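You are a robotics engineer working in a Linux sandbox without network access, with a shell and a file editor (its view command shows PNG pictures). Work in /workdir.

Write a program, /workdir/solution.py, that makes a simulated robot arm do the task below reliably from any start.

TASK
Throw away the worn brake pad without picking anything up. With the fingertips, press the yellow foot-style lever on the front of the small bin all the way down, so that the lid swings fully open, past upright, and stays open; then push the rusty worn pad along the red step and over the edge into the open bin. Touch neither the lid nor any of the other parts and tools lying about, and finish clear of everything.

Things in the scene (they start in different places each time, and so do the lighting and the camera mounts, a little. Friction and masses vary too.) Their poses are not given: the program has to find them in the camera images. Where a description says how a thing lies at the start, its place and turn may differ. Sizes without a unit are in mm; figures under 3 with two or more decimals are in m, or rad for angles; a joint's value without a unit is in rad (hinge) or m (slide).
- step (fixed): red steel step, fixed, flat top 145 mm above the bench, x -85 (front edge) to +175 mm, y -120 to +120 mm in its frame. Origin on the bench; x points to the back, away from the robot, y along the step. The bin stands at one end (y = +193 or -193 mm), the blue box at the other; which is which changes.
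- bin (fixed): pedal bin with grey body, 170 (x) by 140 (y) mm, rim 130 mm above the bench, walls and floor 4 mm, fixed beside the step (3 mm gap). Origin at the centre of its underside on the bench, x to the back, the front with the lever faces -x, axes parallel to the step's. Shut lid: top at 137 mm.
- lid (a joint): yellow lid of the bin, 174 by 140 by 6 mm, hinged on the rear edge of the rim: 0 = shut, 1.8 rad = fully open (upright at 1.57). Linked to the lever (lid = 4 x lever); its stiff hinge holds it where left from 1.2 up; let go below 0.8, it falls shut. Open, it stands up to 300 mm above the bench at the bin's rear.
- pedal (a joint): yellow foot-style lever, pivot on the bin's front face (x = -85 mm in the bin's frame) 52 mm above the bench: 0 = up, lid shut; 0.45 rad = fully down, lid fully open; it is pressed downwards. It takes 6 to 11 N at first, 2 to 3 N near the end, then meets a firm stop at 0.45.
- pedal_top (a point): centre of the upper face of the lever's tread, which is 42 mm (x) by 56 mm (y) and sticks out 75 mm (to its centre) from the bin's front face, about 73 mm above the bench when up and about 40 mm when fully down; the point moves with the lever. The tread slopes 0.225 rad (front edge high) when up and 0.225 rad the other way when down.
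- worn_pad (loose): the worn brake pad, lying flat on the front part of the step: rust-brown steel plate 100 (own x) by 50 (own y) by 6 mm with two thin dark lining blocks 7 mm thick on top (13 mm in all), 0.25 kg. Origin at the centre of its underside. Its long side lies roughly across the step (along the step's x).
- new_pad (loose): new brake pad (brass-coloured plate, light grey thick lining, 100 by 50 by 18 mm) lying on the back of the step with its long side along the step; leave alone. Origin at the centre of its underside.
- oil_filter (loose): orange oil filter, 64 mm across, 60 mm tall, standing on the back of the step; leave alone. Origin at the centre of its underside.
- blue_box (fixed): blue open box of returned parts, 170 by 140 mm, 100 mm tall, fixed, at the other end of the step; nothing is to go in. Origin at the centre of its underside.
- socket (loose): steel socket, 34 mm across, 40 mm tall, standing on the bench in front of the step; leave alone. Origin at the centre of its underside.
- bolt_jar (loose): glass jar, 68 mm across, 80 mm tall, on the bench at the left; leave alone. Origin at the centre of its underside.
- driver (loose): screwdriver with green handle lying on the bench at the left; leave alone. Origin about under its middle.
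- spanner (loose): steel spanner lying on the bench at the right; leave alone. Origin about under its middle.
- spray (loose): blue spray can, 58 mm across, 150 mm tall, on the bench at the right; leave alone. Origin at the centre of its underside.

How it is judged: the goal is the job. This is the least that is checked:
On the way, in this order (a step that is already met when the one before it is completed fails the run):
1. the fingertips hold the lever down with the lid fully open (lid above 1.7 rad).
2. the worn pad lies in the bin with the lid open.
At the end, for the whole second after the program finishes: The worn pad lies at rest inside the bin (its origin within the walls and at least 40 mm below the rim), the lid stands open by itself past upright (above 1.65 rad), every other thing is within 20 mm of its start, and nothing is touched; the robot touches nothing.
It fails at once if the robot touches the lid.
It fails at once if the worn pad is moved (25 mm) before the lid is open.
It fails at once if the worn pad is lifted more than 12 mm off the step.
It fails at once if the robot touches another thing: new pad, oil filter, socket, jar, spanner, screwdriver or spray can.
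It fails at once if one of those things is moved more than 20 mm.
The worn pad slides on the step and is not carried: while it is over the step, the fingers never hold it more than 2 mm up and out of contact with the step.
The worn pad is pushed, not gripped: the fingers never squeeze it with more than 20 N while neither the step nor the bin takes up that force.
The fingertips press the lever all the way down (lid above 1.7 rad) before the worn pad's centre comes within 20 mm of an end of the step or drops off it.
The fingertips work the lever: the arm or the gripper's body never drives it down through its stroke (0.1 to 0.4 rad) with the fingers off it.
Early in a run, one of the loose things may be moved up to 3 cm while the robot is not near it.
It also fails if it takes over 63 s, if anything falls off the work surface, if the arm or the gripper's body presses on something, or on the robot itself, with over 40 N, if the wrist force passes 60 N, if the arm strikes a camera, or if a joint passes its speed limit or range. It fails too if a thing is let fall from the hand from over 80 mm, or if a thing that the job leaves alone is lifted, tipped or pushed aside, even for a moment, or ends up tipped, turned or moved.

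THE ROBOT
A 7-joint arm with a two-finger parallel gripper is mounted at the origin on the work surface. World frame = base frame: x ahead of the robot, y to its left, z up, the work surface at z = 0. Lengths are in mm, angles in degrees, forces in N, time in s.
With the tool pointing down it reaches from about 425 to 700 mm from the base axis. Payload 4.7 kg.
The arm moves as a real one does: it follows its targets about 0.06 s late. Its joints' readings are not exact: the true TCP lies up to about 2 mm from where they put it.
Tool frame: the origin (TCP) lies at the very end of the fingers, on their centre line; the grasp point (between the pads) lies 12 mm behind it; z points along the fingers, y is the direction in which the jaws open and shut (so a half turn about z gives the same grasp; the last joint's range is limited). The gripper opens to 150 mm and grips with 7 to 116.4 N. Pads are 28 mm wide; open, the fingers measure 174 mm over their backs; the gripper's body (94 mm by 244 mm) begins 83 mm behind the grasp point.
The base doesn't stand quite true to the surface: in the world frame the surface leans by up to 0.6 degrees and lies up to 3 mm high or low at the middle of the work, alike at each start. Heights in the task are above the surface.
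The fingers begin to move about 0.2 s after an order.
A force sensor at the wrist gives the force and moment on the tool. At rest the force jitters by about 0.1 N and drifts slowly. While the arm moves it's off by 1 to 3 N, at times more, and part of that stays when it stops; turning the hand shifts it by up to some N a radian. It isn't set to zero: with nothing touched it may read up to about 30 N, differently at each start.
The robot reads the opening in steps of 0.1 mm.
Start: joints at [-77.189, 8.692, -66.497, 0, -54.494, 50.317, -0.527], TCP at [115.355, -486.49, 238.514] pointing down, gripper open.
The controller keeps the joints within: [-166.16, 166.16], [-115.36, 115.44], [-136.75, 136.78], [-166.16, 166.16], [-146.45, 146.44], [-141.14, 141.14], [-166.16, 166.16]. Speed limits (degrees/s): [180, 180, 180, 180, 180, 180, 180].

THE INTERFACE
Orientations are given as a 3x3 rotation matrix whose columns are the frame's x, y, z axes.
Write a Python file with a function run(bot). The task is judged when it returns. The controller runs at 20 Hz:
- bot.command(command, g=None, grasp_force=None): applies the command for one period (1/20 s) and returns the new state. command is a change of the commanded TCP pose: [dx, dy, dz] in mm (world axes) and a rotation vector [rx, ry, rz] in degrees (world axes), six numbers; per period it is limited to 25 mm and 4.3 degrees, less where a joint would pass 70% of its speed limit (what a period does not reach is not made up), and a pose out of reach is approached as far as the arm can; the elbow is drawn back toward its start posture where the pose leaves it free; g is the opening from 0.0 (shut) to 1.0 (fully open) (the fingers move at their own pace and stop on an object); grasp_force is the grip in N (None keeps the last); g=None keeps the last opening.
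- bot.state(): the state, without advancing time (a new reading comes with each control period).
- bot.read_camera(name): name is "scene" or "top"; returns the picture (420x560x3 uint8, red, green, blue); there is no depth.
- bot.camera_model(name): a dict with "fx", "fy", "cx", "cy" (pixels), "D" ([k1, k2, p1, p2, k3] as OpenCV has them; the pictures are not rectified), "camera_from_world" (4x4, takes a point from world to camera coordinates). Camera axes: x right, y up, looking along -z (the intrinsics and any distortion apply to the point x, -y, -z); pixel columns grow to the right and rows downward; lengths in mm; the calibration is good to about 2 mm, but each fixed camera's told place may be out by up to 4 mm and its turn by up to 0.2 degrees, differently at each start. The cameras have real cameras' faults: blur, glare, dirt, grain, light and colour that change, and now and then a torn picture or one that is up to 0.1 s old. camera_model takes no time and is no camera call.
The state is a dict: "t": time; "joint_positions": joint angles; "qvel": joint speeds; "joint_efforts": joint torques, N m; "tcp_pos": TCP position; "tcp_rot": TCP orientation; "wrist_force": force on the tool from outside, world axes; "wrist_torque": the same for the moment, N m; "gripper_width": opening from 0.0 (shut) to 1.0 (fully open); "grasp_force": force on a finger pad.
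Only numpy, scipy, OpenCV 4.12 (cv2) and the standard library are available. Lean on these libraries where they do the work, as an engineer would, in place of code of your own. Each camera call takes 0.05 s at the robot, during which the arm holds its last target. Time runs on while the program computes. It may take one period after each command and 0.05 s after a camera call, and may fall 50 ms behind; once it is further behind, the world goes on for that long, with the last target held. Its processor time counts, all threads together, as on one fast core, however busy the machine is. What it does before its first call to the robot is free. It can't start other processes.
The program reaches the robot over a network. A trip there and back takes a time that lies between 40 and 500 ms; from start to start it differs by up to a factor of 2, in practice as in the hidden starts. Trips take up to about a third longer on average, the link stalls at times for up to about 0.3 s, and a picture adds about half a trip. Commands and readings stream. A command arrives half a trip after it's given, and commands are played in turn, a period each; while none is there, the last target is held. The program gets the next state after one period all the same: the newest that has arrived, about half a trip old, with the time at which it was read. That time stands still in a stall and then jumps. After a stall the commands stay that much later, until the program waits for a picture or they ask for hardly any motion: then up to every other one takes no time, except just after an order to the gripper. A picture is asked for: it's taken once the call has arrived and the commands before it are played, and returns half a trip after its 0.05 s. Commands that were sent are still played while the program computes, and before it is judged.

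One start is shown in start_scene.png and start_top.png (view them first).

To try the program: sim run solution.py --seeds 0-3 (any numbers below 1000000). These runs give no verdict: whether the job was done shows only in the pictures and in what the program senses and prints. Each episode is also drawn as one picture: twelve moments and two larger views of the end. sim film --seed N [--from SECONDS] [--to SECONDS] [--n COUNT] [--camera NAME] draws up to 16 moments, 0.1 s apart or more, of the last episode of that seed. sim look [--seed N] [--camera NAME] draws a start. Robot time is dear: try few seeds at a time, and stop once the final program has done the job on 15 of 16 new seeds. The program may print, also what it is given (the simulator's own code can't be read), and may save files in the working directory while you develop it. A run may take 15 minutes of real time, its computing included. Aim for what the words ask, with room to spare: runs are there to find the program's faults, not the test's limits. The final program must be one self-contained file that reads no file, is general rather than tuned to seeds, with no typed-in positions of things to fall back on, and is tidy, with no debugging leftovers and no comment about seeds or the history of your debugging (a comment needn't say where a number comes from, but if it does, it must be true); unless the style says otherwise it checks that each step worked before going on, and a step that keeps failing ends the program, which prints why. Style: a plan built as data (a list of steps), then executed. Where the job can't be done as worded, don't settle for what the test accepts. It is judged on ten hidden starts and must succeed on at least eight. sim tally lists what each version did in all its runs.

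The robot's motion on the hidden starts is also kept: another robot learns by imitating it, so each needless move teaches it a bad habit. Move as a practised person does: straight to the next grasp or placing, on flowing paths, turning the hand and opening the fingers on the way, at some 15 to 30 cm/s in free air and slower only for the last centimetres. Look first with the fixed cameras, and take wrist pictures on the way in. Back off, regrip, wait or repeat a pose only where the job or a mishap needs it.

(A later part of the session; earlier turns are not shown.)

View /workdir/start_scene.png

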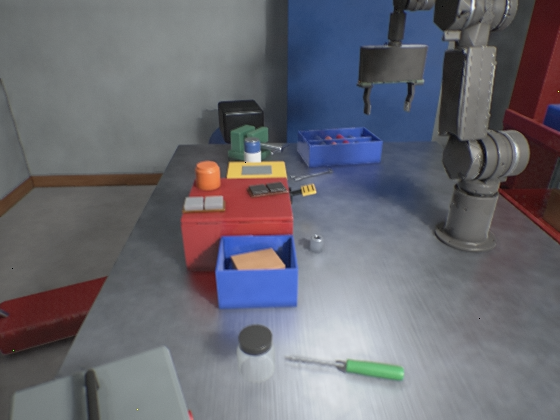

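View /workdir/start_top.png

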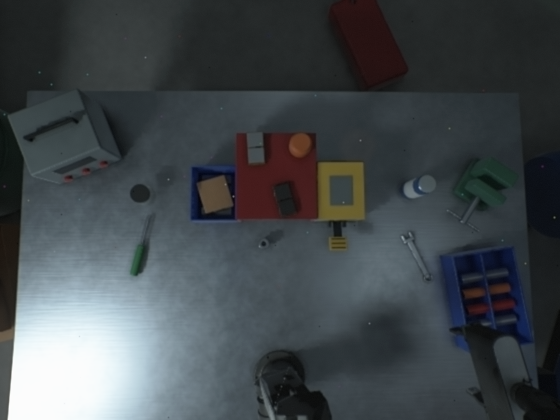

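```bash
cd /workdir; cat vis.py > probe.py; cat >> probe.py <<'E'

import pickle,os
def run(bot):
    L=[];P={}
    def pic(k):
        for n in('top','scene'): P[k+'_'+n]=bot.read_camera(n)
    pic('start'); m=bot.camera_model('top')
    v=View(P['start_top'],m); st,side,sc,con=find_station(v); pad,_,_=find_pad(v,st)
    s=bot.command(np.zeros(6),g=0.0); p=np.array(s['tcp_pos']); R=Rotation.from_matrix(s['tcp_rot'])
    print(st,side,pad,p)
    Rg=Rotation.from_matrix(turn(st[2])@np.diag([-1,1,-1]))
    def send(q,Rq,tag):
        nonlocal p,R,s
        s=bot.command(np.r_[q-p,(Rq*R.inv()).as_rotvec(degrees=True)]);p=q;R=Rq
        L.append((tag,p.copy(),s))
    def go(q,T,tag,stop=None):
        p0=p.copy();R0=R;w=(Rg*R0.inv()).as_rotvec();n=int(T*20)
        for i in range(1,n+1):
            u=i/n
            if not stop:u=u*u*(3-2*u)
            send(p0+(q-p0)*u,Rotation.from_rotvec(w*u)*R0,tag)
            if stop and stop():break
    W=lambda *a:place(st,a)
    go(W(-163,side*193,190),2.2,'a'); go(W(-163,side*193,88),.8,'b'); go(p,.3,'w')
    f0=s['wrist_force'][2]
    go(W(-163,side*193,50),1.3,'p1',lambda:s['wrist_force'][2]-f0>20)
    go(W(-163,side*193,30),2.5,'p2',lambda:s['wrist_force'][2]-f0>14)
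    go(p,.4,'w'); pic('down')
    go(W(-163,side*193,190),1,'up'); pic('up')
    pad,_,_=find_pad(View(P['up_top'],m),st); print(pad)
    y=pad[1]-side*58
    go(W(pad[0],y,190),1.5,'o'); go(W(pad[0],y,155),.5,'d'); go(p,.3,'w'); f0=s['wrist_force'][2]
    go(W(pad[0],y,138),2.4,'t',lambda:s['wrist_force'][2]-f0>4)
    z=s['tcp_pos'][2]; go(p+[0,0,5],.3,'l'); pic('behind'); z=p[2]
    go(W(-5,side*105,z),2.5,'push'); go(W(-150,side*100,230),1.2,'away'); pic('end')
    pickle.dump((L,P,m,bot.camera_model('scene'),st,side),open('/workdir/data/probe.pkl','wb'))
E
sim run probe.py --seeds 2; python3 -c "
import pickle,numpy as np
np.set_printoptions(precision=1,suppress=True,linewidth=200)
L=pickle.load(open('data/probe.pkl','rb'))[0]
for i,(t,p,s) in enumerate(L):
  if t in('p1','p2','t','w','l') or i%3==0: print(t,round(s['t'],2),p,s['tcp_pos']-p,s['wrist_force'],round(s['gripper_width'],2),s['joint_positions'] if i%6==0 else '')
"
```

```text
seed 2: ran (20.21 s, 0.08 s of it while the program computed)
  peaks (forces smoothed over 0.04 s; joint_speed as a share of its limit): {'wrist_N': 27.72, 'joint_speed': 0.21}
  printed:
    [ 4.94237642e+02 -1.36131748e+02 -9.82216446e-02] -1 [-15.86788317   0.23751293   0.29209353] [ 116.88716106 -482.27532848  230.47546043]
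    [-14.32726006   0.39975232   0.30412168]
seed 2 drawn, picture: /workdir/pics/film_2_2.png
1 run
a 0.55 [ 117.2 -482.   230.4] [-0.3 -0.2  0. ] [ 0.1 -3.  -6.1] 1.0 [-77.1   9.1 -67.1   0.3 -54.8  50.   -0.5]
a 0.7 [ 121.5 -478.3  229.5] [-4.5 -3.8  0.9] [ 0.6 -3.4 -7.1] 1.0 
a 0.85 [ 130.2 -470.7  227.7] [-11.7 -10.2   6.6] [-2.3 -3.9 -6. ] 0.86 [-76.8   8.4 -67.4   0.1 -54.8  49.9  -1.9]
a 1.0 [ 142.7 -459.9  225.2] [-12.8 -14.3   9.4] [ 0.7 -2.9 -5.8] 0.65 
a 1.15 [ 158.1 -446.5  222. ] [-14.5 -15.9  10.4] [-0.3 -3.7 -5.6] 0.43 [-73.4   6.  -70.1   0.1 -55.3  48.5  -6.8]
a 1.29 [ 175.9 -431.2  218.3] [-17.3 -18.3  11.1] [ 0.5 -4.3 -6.6] 0.22 
a 1.45 [ 195.  -414.5  214.4] [-17.7 -18.6  11.3] [ 0.2 -2.5 -8. ] 0.02 [-68.4   3.2 -73.8   0.1 -56.   46.7 -14.1]
a 1.61 [ 215.  -397.2  210.2] [-17.4 -18.2  11.2] [ 0.5 -2.5 -6.8] 0.0 
a 1.76 [ 234.9 -380.   206.1] [-17.7 -18.3  11.3] [ 0.8 -3.7 -7.2] 0.0 [-62.1   0.7 -77.2   0.1 -56.6  44.9 -22.4]
a 1.9 [ 254.1 -363.3  202.2] [-18.3 -18.9  11.4] [-0.5 -2.6 -5.3] 0.0 
a 2.05 [ 271.8 -348.   198.5] [-17.3 -18.   11.2] [ 0.3 -2.7 -6.7] 0.0 [-55.9  -0.7 -79.6   0.1 -56.8  43.5 -29.9]
a 2.21 [ 287.3 -334.6  195.3] [-14.6 -15.6  10.8] [ 0.  -0.9 -7.2] 0.0 
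a 2.35 [ 299.8 -323.8  192.7] [-12.8 -13.4  10.3] [ 0.1 -1.2 -6.8] 0.0 [-50.3  -1.2 -81.    0.2 -56.8  42.6 -36. ]
a 2.51 [ 308.5 -316.2  190.9] [-7.3 -7.6  9.4] [ 0.2 -1.8 -6.7] 0.0 
a 2.65 [ 312.8 -312.5  190.1] [-4.9 -5.1  8.8] [ 0.1 -1.2 -7.3] 0.0 [-46.8  -1.2 -81.6   0.3 -56.7  42.2 -39.9]
b 2.8 [ 313.1 -312.2  185.6] [-1.6 -3.4 12.9] [ 0.2 -1.  -7. ] 0.0 
b 2.94 [ 313.1 -312.2  166.3] [-0.9 -4.2 27.2] [ 0.1 -1.7 -5.7] 0.0 [-46.4  -1.3 -82.3   0.4 -56.4  41.5 -40.7]
b 3.11 [ 313.1 -312.2  139. ] [-1.2 -3.9 32.5] [-0.  -1.3 -6.2] 0.0 
b 3.26 [ 313.1 -312.2  111.7] [-1.5 -3.6 32.2] [-0.6 -2.2 -7.5] 0.0 [-46.4  -0.8 -88.7   0.4 -54.5  36.6 -40.7]
b 3.4 [ 313.1 -312.2   92.4] [-1.7 -3.4 26.1] [-0.2 -1.7 -7.1] 0.0 
w 3.53 [ 313.1 -312.2   88. ] [-1.8 -3.3 13.4] [ 0.8 -1.5 -7.8] 0.0 [-46.4   0.4 -93.3   0.4 -52.7  32.8 -40.7]
w 3.6 [ 313.1 -312.2   88. ] [-1.9 -3.3  9.2] [-0.3 -1.7 -7.7] 0.0 
w 3.65 [ 313.1 -312.2   88. ] [-1.7 -3.4  8.4] [-0.1 -1.8 -7.4] 0.0 
w 3.7 [ 313.1 -312.2   88. ] [-1.5 -3.7  8.6] [-0.2 -2.  -6.1] 0.0 
w 3.73 [ 313.1 -312.2   88. ] [-1.3 -3.9  8.7] [ 0.  -2.1 -6.3] 0.0 
w 3.81 [ 313.1 -312.2   88. ] [-1.4 -3.8  8.4] [-0.4 -1.5 -6.6] 0.0 
p1 3.86 [ 313.1 -312.2   86.5] [-1.4 -3.8  9.9] [-0.1 -1.8 -6.3] 0.0 [-46.4   0.7 -93.7   0.4 -52.3  32.4 -40.8]
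p1 3.9 [ 313.1 -312.2   85.1] [-1.4 -3.7 11.2] [-0.3 -1.7 -6.4] 0.0 
p1 3.94 [ 313.1 -312.2   83.6] [-1.5 -3.6 12.5] [ 0.  -1.3 -5.5] 0.0 
p1 3.99 [ 313.1 -312.2   82.2] [-1.2 -3.7 12.9] [ 0.3 -1.4 -6.1] 0.0 
p1 4.05 [ 313.1 -312.2   80.7] [-1.3 -3.6 12.2] [ 0.6 -2.1 -7.2] 0.0 
p1 4.1 [ 313.1 -312.2   79.2] [-1.6 -3.6 12. ] [-0.1 -1.9 -6.7] 0.0 
p1 4.15 [ 313.1 -312.2   77.8] [-1.5 -3.7 12. ] [-0.6 -1.7 -6.5] 0.0 [-46.4   0.9 -94.3   0.4 -52.   32.  -40.8]
p1 4.2 [ 313.1 -312.2   76.3] [-1.6 -3.8 11.9] [-0.5 -1.6 -6.3] 0.0 
p1 4.25 [ 313.1 -312.2   74.8] [-1.5 -3.9 11.9] [-0.1 -1.5 -6.5] 0.0 
p1 4.3 [ 313.1 -312.2   73.4] [-1.5 -3.9 11.9] [ 0.2 -1.6 -6.6] 0.0 
p1 4.35 [ 313.1 -312.2   71.9] [-1.5 -4.  11.9] [-0.2 -1.6 -6.8] 0.0 
p1 4.4 [ 313.1 -312.2   70.5] [-1.5 -4.  11.8] [-0.1 -1.6 -6.7] 0.0 
p1 4.45 [ 313.1 -312.2   69. ] [-1.4 -4.  11.9] [ 0.1 -1.1 -6.5] 0.0 [-46.5   1.3 -95.2   0.4 -51.5  31.2 -40.8]
p1 4.49 [ 313.1 -312.2   67.5] [-1.5 -4.  12.1] [-0.4 -1.1 -6.3] 0.0 
p1 4.55 [ 313.1 -312.2   66.1] [-1.4 -4.1 11.9] [-0.2 -1.4 -6.5] 0.0 
p1 4.6 [ 313.1 -312.2   64.6] [-1.4 -4.  11.9] [-0.  -1.6 -6.3] 0.0 
p1 4.65 [ 313.1 -312.2   63.2] [-1.5 -4.1 11.9] [-0.2 -2.   1.1] 0.0 
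p1 4.7 [ 313.1 -312.2   61.7] [-1.5 -4.1 13.1] [-1.1 -1.5  4.9] 0.0 
p1 4.73 [ 313.1 -312.2   60.2] [-1.6 -4.1 14. ] [-1.4 -1.3  5.4] 0.0 [-46.5   1.6 -95.9   0.4 -51.   30.7 -40.8]
p1 4.73 [ 313.1 -312.2   58.8] [-1.6 -4.1 15.5] [-1.4 -1.3  5.4] 0.0 
p1 4.73 [ 313.1 -312.2   57.3] [-1.6 -4.1 17. ] [-1.4 -1.3  5.4] 0.0 
p1 4.89 [ 313.1 -312.2   55.8] [-2.7 -3.9 13.7] [-1.3 -1.7 -0.2] 0.0 
p1 4.95 [ 313.1 -312.2   54.4] [-2.9 -4.  14.7] [-1.  -0.7 -0.8] 0.0 
p1 5.0 [ 313.1 -312.2   52.9] [-2.9 -4.  16. ] [-1.9 -0.1  2.8] 0.0 
p1 5.04 [ 313.1 -312.2   51.5] [-3.  -4.  16.7] [-3.  -0.4  3.3] 0.0 [-46.6   1.8 -96.5   0.4 -50.7  30.3 -40.8]
p1 5.09 [ 313.1 -312.2   50. ] [-3.3 -3.9 16.5] [-2.2 -0.8  1.5] 0.0 
p2 5.15 [ 313.1 -312.2   49.6] [-3.6 -4.  15. ] [-2.1 -0.5  1.1] 0.0 
p2 5.19 [ 313.1 -312.2   49.2] [-3.8 -3.9 14.1] [-2.4 -0.6  1. ] 0.0 
p2 5.24 [ 313.1 -312.2   48.8] [-3.9 -3.9 12.9] [-2.3 -0.   1.1] 0.0 
p2 5.31 [ 313.1 -312.2   48.4] [-4.1 -3.9 11.3] [-2.7 -0.1 -0.2] 0.0 
p2 5.35 [ 313.1 -312.2   48. ] [-4.2 -3.9 10.6] [-2.1 -0.5 -1.7] 0.0 [-46.7   2.3 -97.4   0.4 -50.2  29.6 -40.8]
p2 5.4 [ 313.1 -312.2   47.6] [-4.2 -3.9 10.3] [-2.2 -0.1 -1.5] 0.0 
p2 5.45 [ 313.1 -312.2   47.2] [-4.3 -3.9 10.4] [-2.2 -0.2 -0.6] 0.0 
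p2 5.5 [ 313.1 -312.2   46.8] [-4.3 -3.9 10.5] [-2.6 -0.3 -0.7] 0.0 
p2 5.55 [ 313.1 -312.2   46.4] [-4.3 -3.9 10.5] [-2.6 -0.3 -0.9] 0.0 
p2 5.6 [ 313.1 -312.2   46. ] [-4.3 -3.9 10.5] [-2.5  0.  -0.8] 0.0 
p2 5.65 [ 313.1 -312.2   45.6] [-4.3 -3.9 10.5] [-2.7  0.1 -0.1] 0.0 [-46.7   2.4 -97.6   0.4 -50.   29.4 -40.8]
p2 5.7 [ 313.1 -312.2   45.2] [-4.3 -3.9 10.6] [-2.7  0.1  1. ] 0.0 
p2 5.75 [ 313.1 -312.2   44.8] [-4.4 -3.9 10.7] [-2.8 -0.1  1.1] 0.0 
p2 5.81 [ 313.1 -312.2   44.4] [-4.4 -3.9 10.6] [-2.8  0.1  0.7] 0.0 
p2 5.85 [ 313.1 -312.2   44. ] [-4.3 -3.9 10.7] [-3.  -0.2  0.8] 0.0 
p2 5.9 [ 313.1 -312.2   43.6] [-4.3 -3.8 10.7] [-2.8 -0.1  0.6] 0.0 
p2 5.96 [ 313.1 -312.2   43.2] [-4.4 -3.9 10.6] [-3.   0.2  0.3] 0.0 [-46.7   2.5 -97.8   0.4 -49.8  29.3 -40.8]
p2 6.0 [ 313.1 -312.2   42.8] [-4.4 -3.8 10.6] [-2.8 -0.   0.1] 0.0 
p2 6.05 [ 313.1 -312.2   42.4] [-4.4 -3.8 10.6] [-3.1  0.1  0.2] 0.0 
p2 6.1 [ 313.1 -312.2   42. ] [-4.4 -3.9 10.6] [-2.7  0.1 -0.4] 0.0 
p2 6.16 [ 313.1 -312.2   41.6] [-4.4 -3.9 10.5] [-2.5  0.1 -0.6] 0.0 
p2 6.2 [ 313.1 -312.2   41.2] [-4.4 -3.9 10.5] [-2.3  0.1 -0.9] 0.0 
p2 6.25 [ 313.1 -312.2   40.8] [-4.4 -3.9 10.4] [-2.3 -0.4 -1. ] 0.0 [-46.7   2.6 -98.1   0.4 -49.7  29.1 -40.8]
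p2 6.3 [ 313.1 -312.2   40.4] [-4.4 -3.9 10.4] [-1.9 -0.4 -1.4] 0.0 
p2 6.35 [ 313.1 -312.2   40. ] [-4.3 -3.9 10.4] [-2.1  0.  -1.5] 0.0 
p2 6.4 [ 313.1 -312.2   39.6] [-4.3 -3.9 10.4] [-2.2 -0.4 -1.9] 0.0 
p2 6.45 [ 313.1 -312.2   39.2] [-4.3 -3.9 10.3] [-1.8 -0.3 -1.8] 0.0 
p2 6.5 [ 313.1 -312.2   38.8] [-4.3 -3.9 10.3] [-2.  -0.5 -2.4] 0.0 
p2 6.55 [ 313.1 -312.2   38.4] [-4.3 -3.9 10.3] [-1.6 -0.3 -2.6] 0.0 [-46.7   2.8 -98.3   0.4 -49.5  28.9 -40.8]
p2 6.61 [ 313.1 -312.2   38. ] [-4.3 -4.  10.2] [-1.7 -0.4 -3.1] 0.0 
p2 6.66 [ 313.1 -312.2   37.6] [-4.2 -4.  10.1] [-1.7 -0.4 -3.1] 0.0 
p2 6.7 [ 313.1 -312.2   37.2] [-4.2 -4.  10.2] [-1.2 -0.1 -3.4] 0.0 
p2 6.75 [ 313.1 -312.2   36.8] [-4.2 -4.  10.1] [-0.8  0.  -3.5] 0.0 
p2 6.81 [ 313.1 -312.2   36.4] [-4.1 -4.1 10.1] [-0.5 -0.1 -3.5] 0.0 
p2 6.83 [ 313.1 -312.2   36. ] [-4.1 -4.1 10.3] [-0.7 -0.1 -3.6] 0.0 [-46.7   2.9 -98.5   0.4 -49.3  28.7 -40.9]
p2 6.9 [ 313.1 -312.2   35.6] [-4.1 -4.  10.1] [-0.8 -0.2 -3.9] 0.0 
p2 6.95 [ 313.1 -312.2   35.2] [-4.  -4.1 10.1] [-0.7 -0.2 -4.2] 0.0 
p2 7.0 [ 313.1 -312.2   34.8] [-3.9 -4.1 10. ] [-0.7 -0.1 -4.2] 0.0 
p2 7.05 [ 313.1 -312.2   34.4] [-3.9 -4.2  9.9] [-1.1  0.  -4.3] 0.0 
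p2 7.1 [ 313.1 -312.2   34. ] [-3.8 -4.4  9.8] [-1.3 -0.3 -4.8] 0.0 
p2 7.15 [ 313.1 -312.2   33.6] [-3.4 -4.7  9.8] [-0.9 -0.7 -5. ] 0.0 [-46.7   3.1 -98.8   0.4 -49.1  28.4 -41. ]
p2 7.2 [ 313.1 -312.2   33.2] [-3.4 -4.8 10.1] [-2.2  0.1 -1.9] 0.0 
p2 7.25 [ 313.1 -312.2   32.8] [-3.4 -4.8 10.4] [-2.7  0.4  1.1] 0.0 
p2 7.31 [ 313.1 -312.2   32.4] [-3.4 -4.7 10.7] [-3.   1.   3.8] 0.0 
p2 7.35 [ 313.1 -312.2   32. ] [-3.4 -4.7 11.1] [-3.5  1.3  5.4] 0.0 
p2 7.4 [ 313.1 -312.2   31.6] [-3.4 -4.8 11.5] [-3.9  1.7  7.8] 0.0 
w 7.45 [ 313.1 -312.2   31.6] [-3.4 -4.8 11.4] [-4.2  2.1  9.9] 0.0 [-46.7   3.1 -98.8   0.4 -49.   28.4 -41. ]
w 7.5 [ 313.1 -312.2   31.6] [-3.4 -4.8 11.4] [-4.7  2.5 12.2] 0.0 
w 7.55 [ 313.1 -312.2   31.6] [-3.4 -4.8 11.3] [-5.1  2.9 14.5] 0.0 
w 7.61 [ 313.1 -312.2   31.6] [-3.4 -4.8 11.3] [-5.5  3.5 17.3] 0.0 
w 7.65 [ 313.1 -312.2   31.6] [-3.4 -4.8 11.3] [-5.8  3.5 17.4] 0.0 
w 7.7 [ 313.1 -312.2   31.6] [-3.4 -4.8 11.3] [-5.9  3.8 17.5] 0.0 
w 7.75 [ 313.1 -312.2   31.6] [-3.4 -4.8 11.3] [-6.1  3.8 17.6] 0.0 [-46.7   3.1 -98.8   0.4 -48.9  28.4 -41. ]
w 7.8 [ 313.1 -312.2   31.6] [-3.4 -4.8 11.3] [-6.   3.8 17.7] 0.0 
up 8.21 [ 313.1 -312.2   36. ] [-3.4 -4.8  6.8] [-6.1  3.9 17.7] 0.0 
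up 8.35 [ 313.1 -312.2   56.3] [ -3.4  -4.7 -13.1] [-1.9 -0.1 -0.1] 0.0 [-46.7   3.  -98.8   0.4 -48.9  28.5 -41. ]
up 8.51 [ 313.1 -312.2   87.4] [ -5.6  -2.4 -25.4] [-1.  -1.1 -8.5] 0.0 
up 8.66 [ 313.1 -312.2  122.6] [ -3.   -4.8 -26.3] [ 0.7 -1.5 -7.7] 0.0 [-46.7   0.7 -93.8   0.4 -51.7  33.2 -40.9]
up 8.8 [ 313.1 -312.2  155.8] [ -2.6  -5.1 -25.8] [ 0.1 -2.  -5.9] 0.0 
up 8.96 [ 313.1 -312.2  180.4] [ -2.   -5.6 -16.9] [-0.7 -2.1 -6.7] 0.0 [-46.7  -1.  -86.2   0.4 -54.5  39.4 -40.8]
up 9.11 [ 313.1 -312.2  190. ] [-2.2 -5.5 -3.8] [-0.2 -2.3 -5.8] 0.0 
o 9.57 [ 317.9 -305.6  190. ] [ -6.3 -10.3   7.3] [-0.1 -2.2 -6.8] 0.0 [-46.4  -1.3 -82.    0.4 -55.8  42.7 -40.6]
o 9.62 [ 331.  -287.7  190. ] [-19.2 -27.6   7.6] [-0.7 -1.9 -7.2] 0.0 
o 9.87 [ 350.4 -261.3  190. ] [-23.4 -36.5  10.4] [-1.8 -3.  -8.2] 0.0 [-43.4  -1.8 -82.1   0.4 -56.   42.7 -37.7]
o 10.02 [ 373.9 -229.3  190. ] [-32.5 -49.6  12.2] [-2.2 -2.2 -5.5] 0.0 
o 10.17 [ 399.4 -194.4  190. ] [-32.7 -49.9  12.1] [ 1.5 -1.3 -6.3] 0.0 [-34.8  -2.3 -82.3   0.5 -56.2  42.5 -28.7]
o 10.31 [ 424.9 -159.5  190. ] [-37.6 -50.5  10.8] [ 0.2 -2.7 -7.4] 0.0 
o 10.47 [ 448.4 -127.5  190. ] [-33.5 -43.3   9.5] [-0.8 -1.7 -6.9] 0.0 [-23.3  -0.7 -81.1   0.4 -55.9  42.7 -17.2]
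o 10.62 [ 467.8 -101.1  190. ] [-30.1 -38.    9.5] [ 0.6 -1.1 -7.5] 0.0 
o 10.77 [480.9 -83.2 190. ] [-21.8 -24.6   9.4] [ 0.6 -1.2 -7. ] 0.0 [-14.    2.9 -77.7   0.2 -54.6  43.8  -8.2]
o 10.92 [485.7 -76.6 190. ] [-11.2  -9.    9.4] [-0.2 -1.6 -6. ] 0.0 
d 11.07 [485.7 -76.6 182.4] [-2.6 -0.8 16.4] [ 0.1 -0.8 -6.4] 0.0 [ -9.6   5.6 -75.1  -0.  -53.6  44.7  -4.1]
d 11.22 [485.7 -76.6 167.3] [-1.3 -2.4 30.3] [-1.6 -1.2 -5. ] 0.0 
d 11.38 [485.7 -76.6 156. ] [ 1.3 -3.3 26.8] [-0.2 -2.7 -7.1] 0.0 [ -9.7   6.  -76.9  -0.2 -53.   42.8  -4. ]
w 11.47 [485.7 -76.6 155. ] [-0.9 -3.3 17.2] [ 0.1 -1.7 -7.3] 0.0 
w 11.51 [485.7 -76.6 155. ] [-1.9 -3.4 13.3] [-0.6 -1.5 -7.7] 0.0 
w 11.56 [485.7 -76.6 155. ] [-2.2 -3.5  9.9] [-0.2 -1.7 -8.1] 0.0 
w 11.62 [485.7 -76.6 155. ] [-2.1 -3.7  8.3] [-0.3 -1.4 -8.1] 0.0 
w 11.67 [485.7 -76.6 155. ] [-1.7 -3.8  8.3] [-0.3 -1.5 -7. ] 0.0 [ -9.8   6.2 -79.2  -0.2 -52.4  41.3  -4.1]
w 11.72 [485.7 -76.6 155. ] [-1.3 -4.   8.4] [ 0.3 -1.6 -6.3] 0.0 
t 11.77 [485.7 -76.6 154.6] [-1.4 -4.   8.6] [-0.3 -1.5 -6.9] 0.0 
t 11.82 [485.7 -76.6 154.3] [-1.2 -4.1  9.1] [ 0.1 -1.8 -6.5] 0.0 
t 11.87 [485.7 -76.6 153.9] [-1.3 -4.1  9.5] [-0.3 -1.6 -6.4] 0.0 
t 11.93 [485.7 -76.6 153.6] [-1.2 -4.1  9.3] [ 0.2 -1.8 -6.4] 0.0 
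t 11.96 [485.7 -76.6 153.2] [-1.4 -4.1  9.3] [-0.2 -1.6 -6.5] 0.0 [ -9.8   6.2 -79.3  -0.2 -52.4  41.1  -4.1]
t 12.03 [485.7 -76.6 152.9] [-1.5 -4.1  9.1] [ 0.1 -1.  -6.7] 0.0 
t 12.07 [485.7 -76.6 152.5] [-1.6 -4.4  9.2] [ 0.2 -1.6 -6.7] 0.0 
t 12.12 [485.7 -76.6 152.2] [-1.7 -4.5  9.2] [ 0.  -1.8 -7. ] 0.0 
t 12.18 [485.7 -76.6 151.8] [-1.8 -4.4  9.2] [ 0.  -1.4 -6.9] 0.0 
t 12.21 [485.7 -76.6 151.5] [-1.8 -4.5  9.3] [ 0.2 -1.8 -6.8] 0.0 
t 12.27 [485.7 -76.6 151.1] [-1.6 -4.6  9.4] [ 0.3 -1.9 -6.7] 0.0 [ -9.8   6.2 -79.6  -0.2 -52.4  40.9  -4.1]
t 12.32 [485.7 -76.6 150.8] [-1.5 -4.6  9.4] [-0.  -1.7 -6.6] 0.0 
t 12.37 [485.7 -76.6 150.4] [-1.5 -4.6  9.5] [-0.3 -1.6 -6.6] 0.0 
t 12.4 [485.7 -76.6 150. ] [-1.5 -4.6  9.5] [ 0.1 -1.5 -6.4] 0.0 
t 12.46 [485.7 -76.6 149.7] [-1.6 -4.5  9.1] [ 0.1 -2.  -6.8] 0.0 
t 12.52 [485.7 -76.6 149.3] [-1.6 -4.5  9.1] [ 0.  -1.9 -6.9] 0.0 
t 12.57 [485.7 -76.6 149. ] [-1.6 -4.5  9. ] [ 0.1 -1.9 -6.9] 0.0 [ -9.8   6.3 -79.8  -0.2 -52.3  40.6  -4.1]
t 12.62 [485.7 -76.6 148.6] [-1.6 -4.5  9. ] [-0.  -1.9 -6.7] 0.0 
t 12.67 [485.7 -76.6 148.3] [-1.6 -4.5  9.1] [-0.2 -2.  -6.7] 0.0 
t 12.72 [485.7 -76.6 147.9] [-1.6 -4.5  9. ] [-0.1 -1.8 -6.5] 0.0 
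t 12.77 [485.7 -76.6 147.6] [-1.6 -4.6  9. ] [-0.1 -1.7 -6.6] 0.0 
t 12.82 [485.7 -76.6 147.2] [-1.6 -4.5  9.1] [-0.3 -1.6 -6.6] 0.0 
t 12.86 [485.7 -76.6 146.9] [-1.6 -4.5  9.1] [-0.3 -1.6 -6.6] 0.0 [ -9.8   6.3 -80.1  -0.2 -52.3  40.4  -4.1]
t 12.92 [485.7 -76.6 146.5] [-1.6 -4.6  9.1] [-0.5 -1.8 -6.6] 0.0 
t 12.97 [485.7 -76.6 146.1] [-1.6 -4.6  9.1] [-0.2 -1.9 -6.6] 0.0 
t 13.02 [485.7 -76.6 145.8] [-1.6 -4.6  9.1] [-0.3 -1.8 -6.6] 0.0 
t 13.07 [485.7 -76.6 145.4] [-1.6 -4.5  9. ] [-0.1 -1.7 -6.9] 0.0 
t 13.12 [485.7 -76.6 145.1] [-1.6 -4.5  9.1] [-0.1 -1.8 -6.7] 0.0 
t 13.18 [485.7 -76.6 144.7] [-1.6 -4.6  9. ] [-0.2 -1.9 -6.6] 0.0 [ -9.8   6.3 -80.3  -0.2 -52.2  40.2  -4.1]
t 13.22 [485.7 -76.6 144.4] [-1.6 -4.6  9.1] [-0.3 -1.9 -6.8] 0.0 
t 13.28 [485.7 -76.6 144. ] [-1.6 -4.5  9. ] [-0.2 -1.4 -6.5] 0.0 
t 13.32 [485.7 -76.6 143.7] [-1.6 -4.5  9.1] [-0.2 -1.6 -6.6] 0.0 
t 13.36 [485.7 -76.6 143.3] [-1.6 -4.6  9.1] [-0.2 -1.8 -6.7] 0.0 
t 13.41 [485.7 -76.6 143. ] [-1.6 -4.5  9.1] [-0.3 -1.8 -6.8] 0.0 
t 13.47 [485.7 -76.6 142.6] [-1.6 -4.5  9.1] [-0.4 -1.8 -6.6] 0.0 [ -9.8   6.4 -80.6  -0.2 -52.1  40.   -4.1]
t 13.52 [485.7 -76.6 142.2] [-1.6 -4.5  9.1] [-0.4 -1.8 -6.6] 0.0 
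t 13.57 [485.7 -76.6 141.9] [-1.6 -4.5  9.1] [-0.6 -1.6 -6.7] 0.0 
t 13.61 [485.7 -76.6 141.5] [-1.6 -4.5  9.1] [-0.4 -2.  -6.7] 0.0 
t 13.67 [485.7 -76.6 141.2] [-1.6 -4.5  9.1] [-0.1 -1.8 -6.6] 0.0 
t 13.72 [485.7 -76.6 140.8] [-1.6 -4.6  9. ] [-0.1 -1.8 -6.7] 0.0 
t 13.77 [485.7 -76.6 140.5] [-1.6 -4.6  9.1] [-0.1 -1.6 -7. ] 0.0 [ -9.8   6.4 -80.8  -0.2 -52.1  39.8  -4.1]
t 13.82 [485.7 -76.6 140.1] [-1.6 -4.5  9.1] [-0.  -1.8 -6.7] 0.0 
t 13.86 [485.7 -76.6 139.8] [-1.6 -4.5  9.1] [ 0.  -1.9 -7. ] 0.0 
t 13.91 [485.7 -76.6 139.4] [-1.6 -4.5  9.1] [-0.1 -1.7 -6.7] 0.0 
t 13.97 [485.7 -76.6 139.1] [-1.6 -4.5  9.1] [-0.1 -1.6 -6.6] 0.0 
t 14.02 [485.7 -76.6 138.7] [-1.6 -4.5  9.1] [-0.2 -1.9 -6.9] 0.0 
t 14.07 [485.7 -76.6 138.4] [-1.6 -4.5  9.1] [ 0.1 -1.7 -6.8] 0.0 [ -9.8   6.4 -81.1  -0.2 -52.   39.6  -4.1]
t 14.12 [485.7 -76.6 138. ] [-1.6 -4.5  9.1] [ 0.  -1.6 -6.9] 0.0 
l 14.17 [485.7 -76.6 138.4] [-1.6 -4.5  8.4] [ 0.3 -1.7 -6.6] 0.0 
l 14.22 [485.7 -76.6 139.3] [-1.6 -4.5  7.1] [-0.1 -1.6 -6.9] 0.0 
l 14.27 [485.7 -76.6 140.5] [-1.7 -4.5  5.6] [-0.1 -1.4 -7.2] 0.0 
l 14.32 [485.7 -76.6 141.7] [-1.6 -4.5  4.5] [ 0.  -1.4 -6.9] 0.0 
l 14.36 [485.7 -76.6 142.6] [-1.5 -4.5  3.6] [ 0.2 -1.7 -6.4] 0.0 [ -9.8   6.5 -81.2  -0.2 -52.   39.4  -4.1]
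l 14.42 [485.7 -76.6 143. ] [-1.7 -4.5  3.1] [-0.1 -1.5 -7.1] 0.0 
push 14.86 [485.7 -77.4 143. ] [-1.8 -3.7  6.5] [-0.2 -1.5 -7. ] 0.0 
push 15.01 [485.5 -81.2 143. ] [-1.4 -0.3  7.2] [-0.4 -1.4 -6.8] 0.0 [ -9.9   6.5 -80.7  -0.2 -52.1  39.9  -4.2]
push 15.15 [485.2 -87.8 143. ] [-1.2  2.7  8. ] [-0.4 -1.3 -6.6] 0.0 
push 15.31 [484.9 -96.9 143. ] [-1.2  4.3  9.3] [-0.7 -1.1 -6.1] 0.0 [-11.2   6.5 -80.4  -0.2 -52.1  40.   -5.5]
push 15.46 [ 484.4 -107.9  143. ] [-1.5  6.3  9. ] [ 0.3  0.8 -5.6] 0.0 
push 15.6 [ 483.9 -120.5  143. ] [-2.   8.2  8.4] [-0.4  0.1 -5.3] 0.0 [-13.6   7.1 -79.8  -0.1 -52.1  40.2  -8. ]
push 15.76 [ 483.3 -134.2  143. ] [-1.4  8.2  8.5] [ 0.2  2.2 -3.3] 0.0 
push 15.91 [ 482.7 -148.6  143. ] [-1.5  8.7  8.6] [ 0.3  2.4 -3.1] 0.0 [-16.7   8.  -78.9  -0.1 -51.7  40.5 -10.3]
push 16.06 [ 482.1 -163.3  143. ] [-1.4  9.3  8.6] [ 0.   1.9 -2.7] 0.0 
push 16.22 [ 481.5 -177.8  143. ] [-1.4  8.4  8.6] [-0.1  1.4 -2.5] 0.0 [-20.    9.3 -77.5   0.  -51.3  41.  -13.6]
push 16.36 [ 481.  -191.8  143. ] [-1.5  8.7  8.6] [ 0.4  1.6 -1.9] 0.0 
push 16.51 [ 480.4 -204.8  143. ] [-1.5  7.9  8.6] [ 0.2  1.3 -1.9] 0.0 [-22.9  10.6 -76.1   0.1 -50.9  41.6 -16.5]
push 16.66 [ 479.9 -216.4  143. ] [-1.6  6.6  8.7] [ 0.2  1.8 -2.4] 0.0 
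push 16.79 [ 479.5 -226.1  143. ] [-1.6  6.2  8.7] [-0.4  1.5 -1.9] 0.0 [-25.3  11.9 -74.6   0.1 -50.4  42.1 -18.9]
push 16.96 [ 479.2 -233.6  143. ] [-1.7  3.6  8.7] [ 0.4  1.1 -1.3] 0.0 
push 17.11 [ 479.  -238.4  143. ] [-1.7  5.1  8.8] [-0.2  3.2 -0.5] 0.0 [-26.7  12.8 -73.7   0.2 -50.2  42.5 -20.3]
push 17.19 [ 479.  -240.1  143. ] [-1.5  2.7  9.3] [-1.   2.5  2.1] 0.0 
away 17.41 [ 472.8 -239.3  146.7] [ 4.8 -9.2  4.8] [ 3.4  4.3 -7.8] 0.0 [-28.1  13.4 -73.    0.2 -50.   42.3 -21.3]
away 17.56 [ 456.5 -237.1  156.6] [ 19.6 -13.2  -4.8] [ 4.   4.1 -7.8] 0.0 
away 17.71 [ 433.5 -234.1  170.5] [ 34.6 -10.4  -9.8] [ 0.2 -3.8 -7.5] 0.0 [-28.2  11.5 -74.    0.2 -50.7  42.3 -22.3]
away 17.86 [ 407.1 -230.5  186.5] [ 41.1  -6.5 -13.1] [-0.  -0.4 -6.2] 0.0 
away 18.01 [ 380.7 -227.   202.5] [ 41.5  -8.1 -13.3] [-0.7 -2.6 -6.4] 0.0 [-29.8   4.4 -77.6   0.2 -54.   42.7 -24.3]
away 18.17 [ 357.6 -223.9  216.4] [35.8 -7.6 -9.6] [ 0.7 -2.3 -6.7] 0.0 
away 18.3 [ 341.3 -221.8  226.3] [27.3 -5.6 -5.9] [-1.3 -0.7 -6.3] 0.0 [-32.5  -2.9 -80.3   0.2 -57.6  44.1 -26.9]
away 18.46 [ 335.2 -220.9  230. ] [12.7 -4.3  3.2] [-0.3 -0.9 -6. ] 0.0
```

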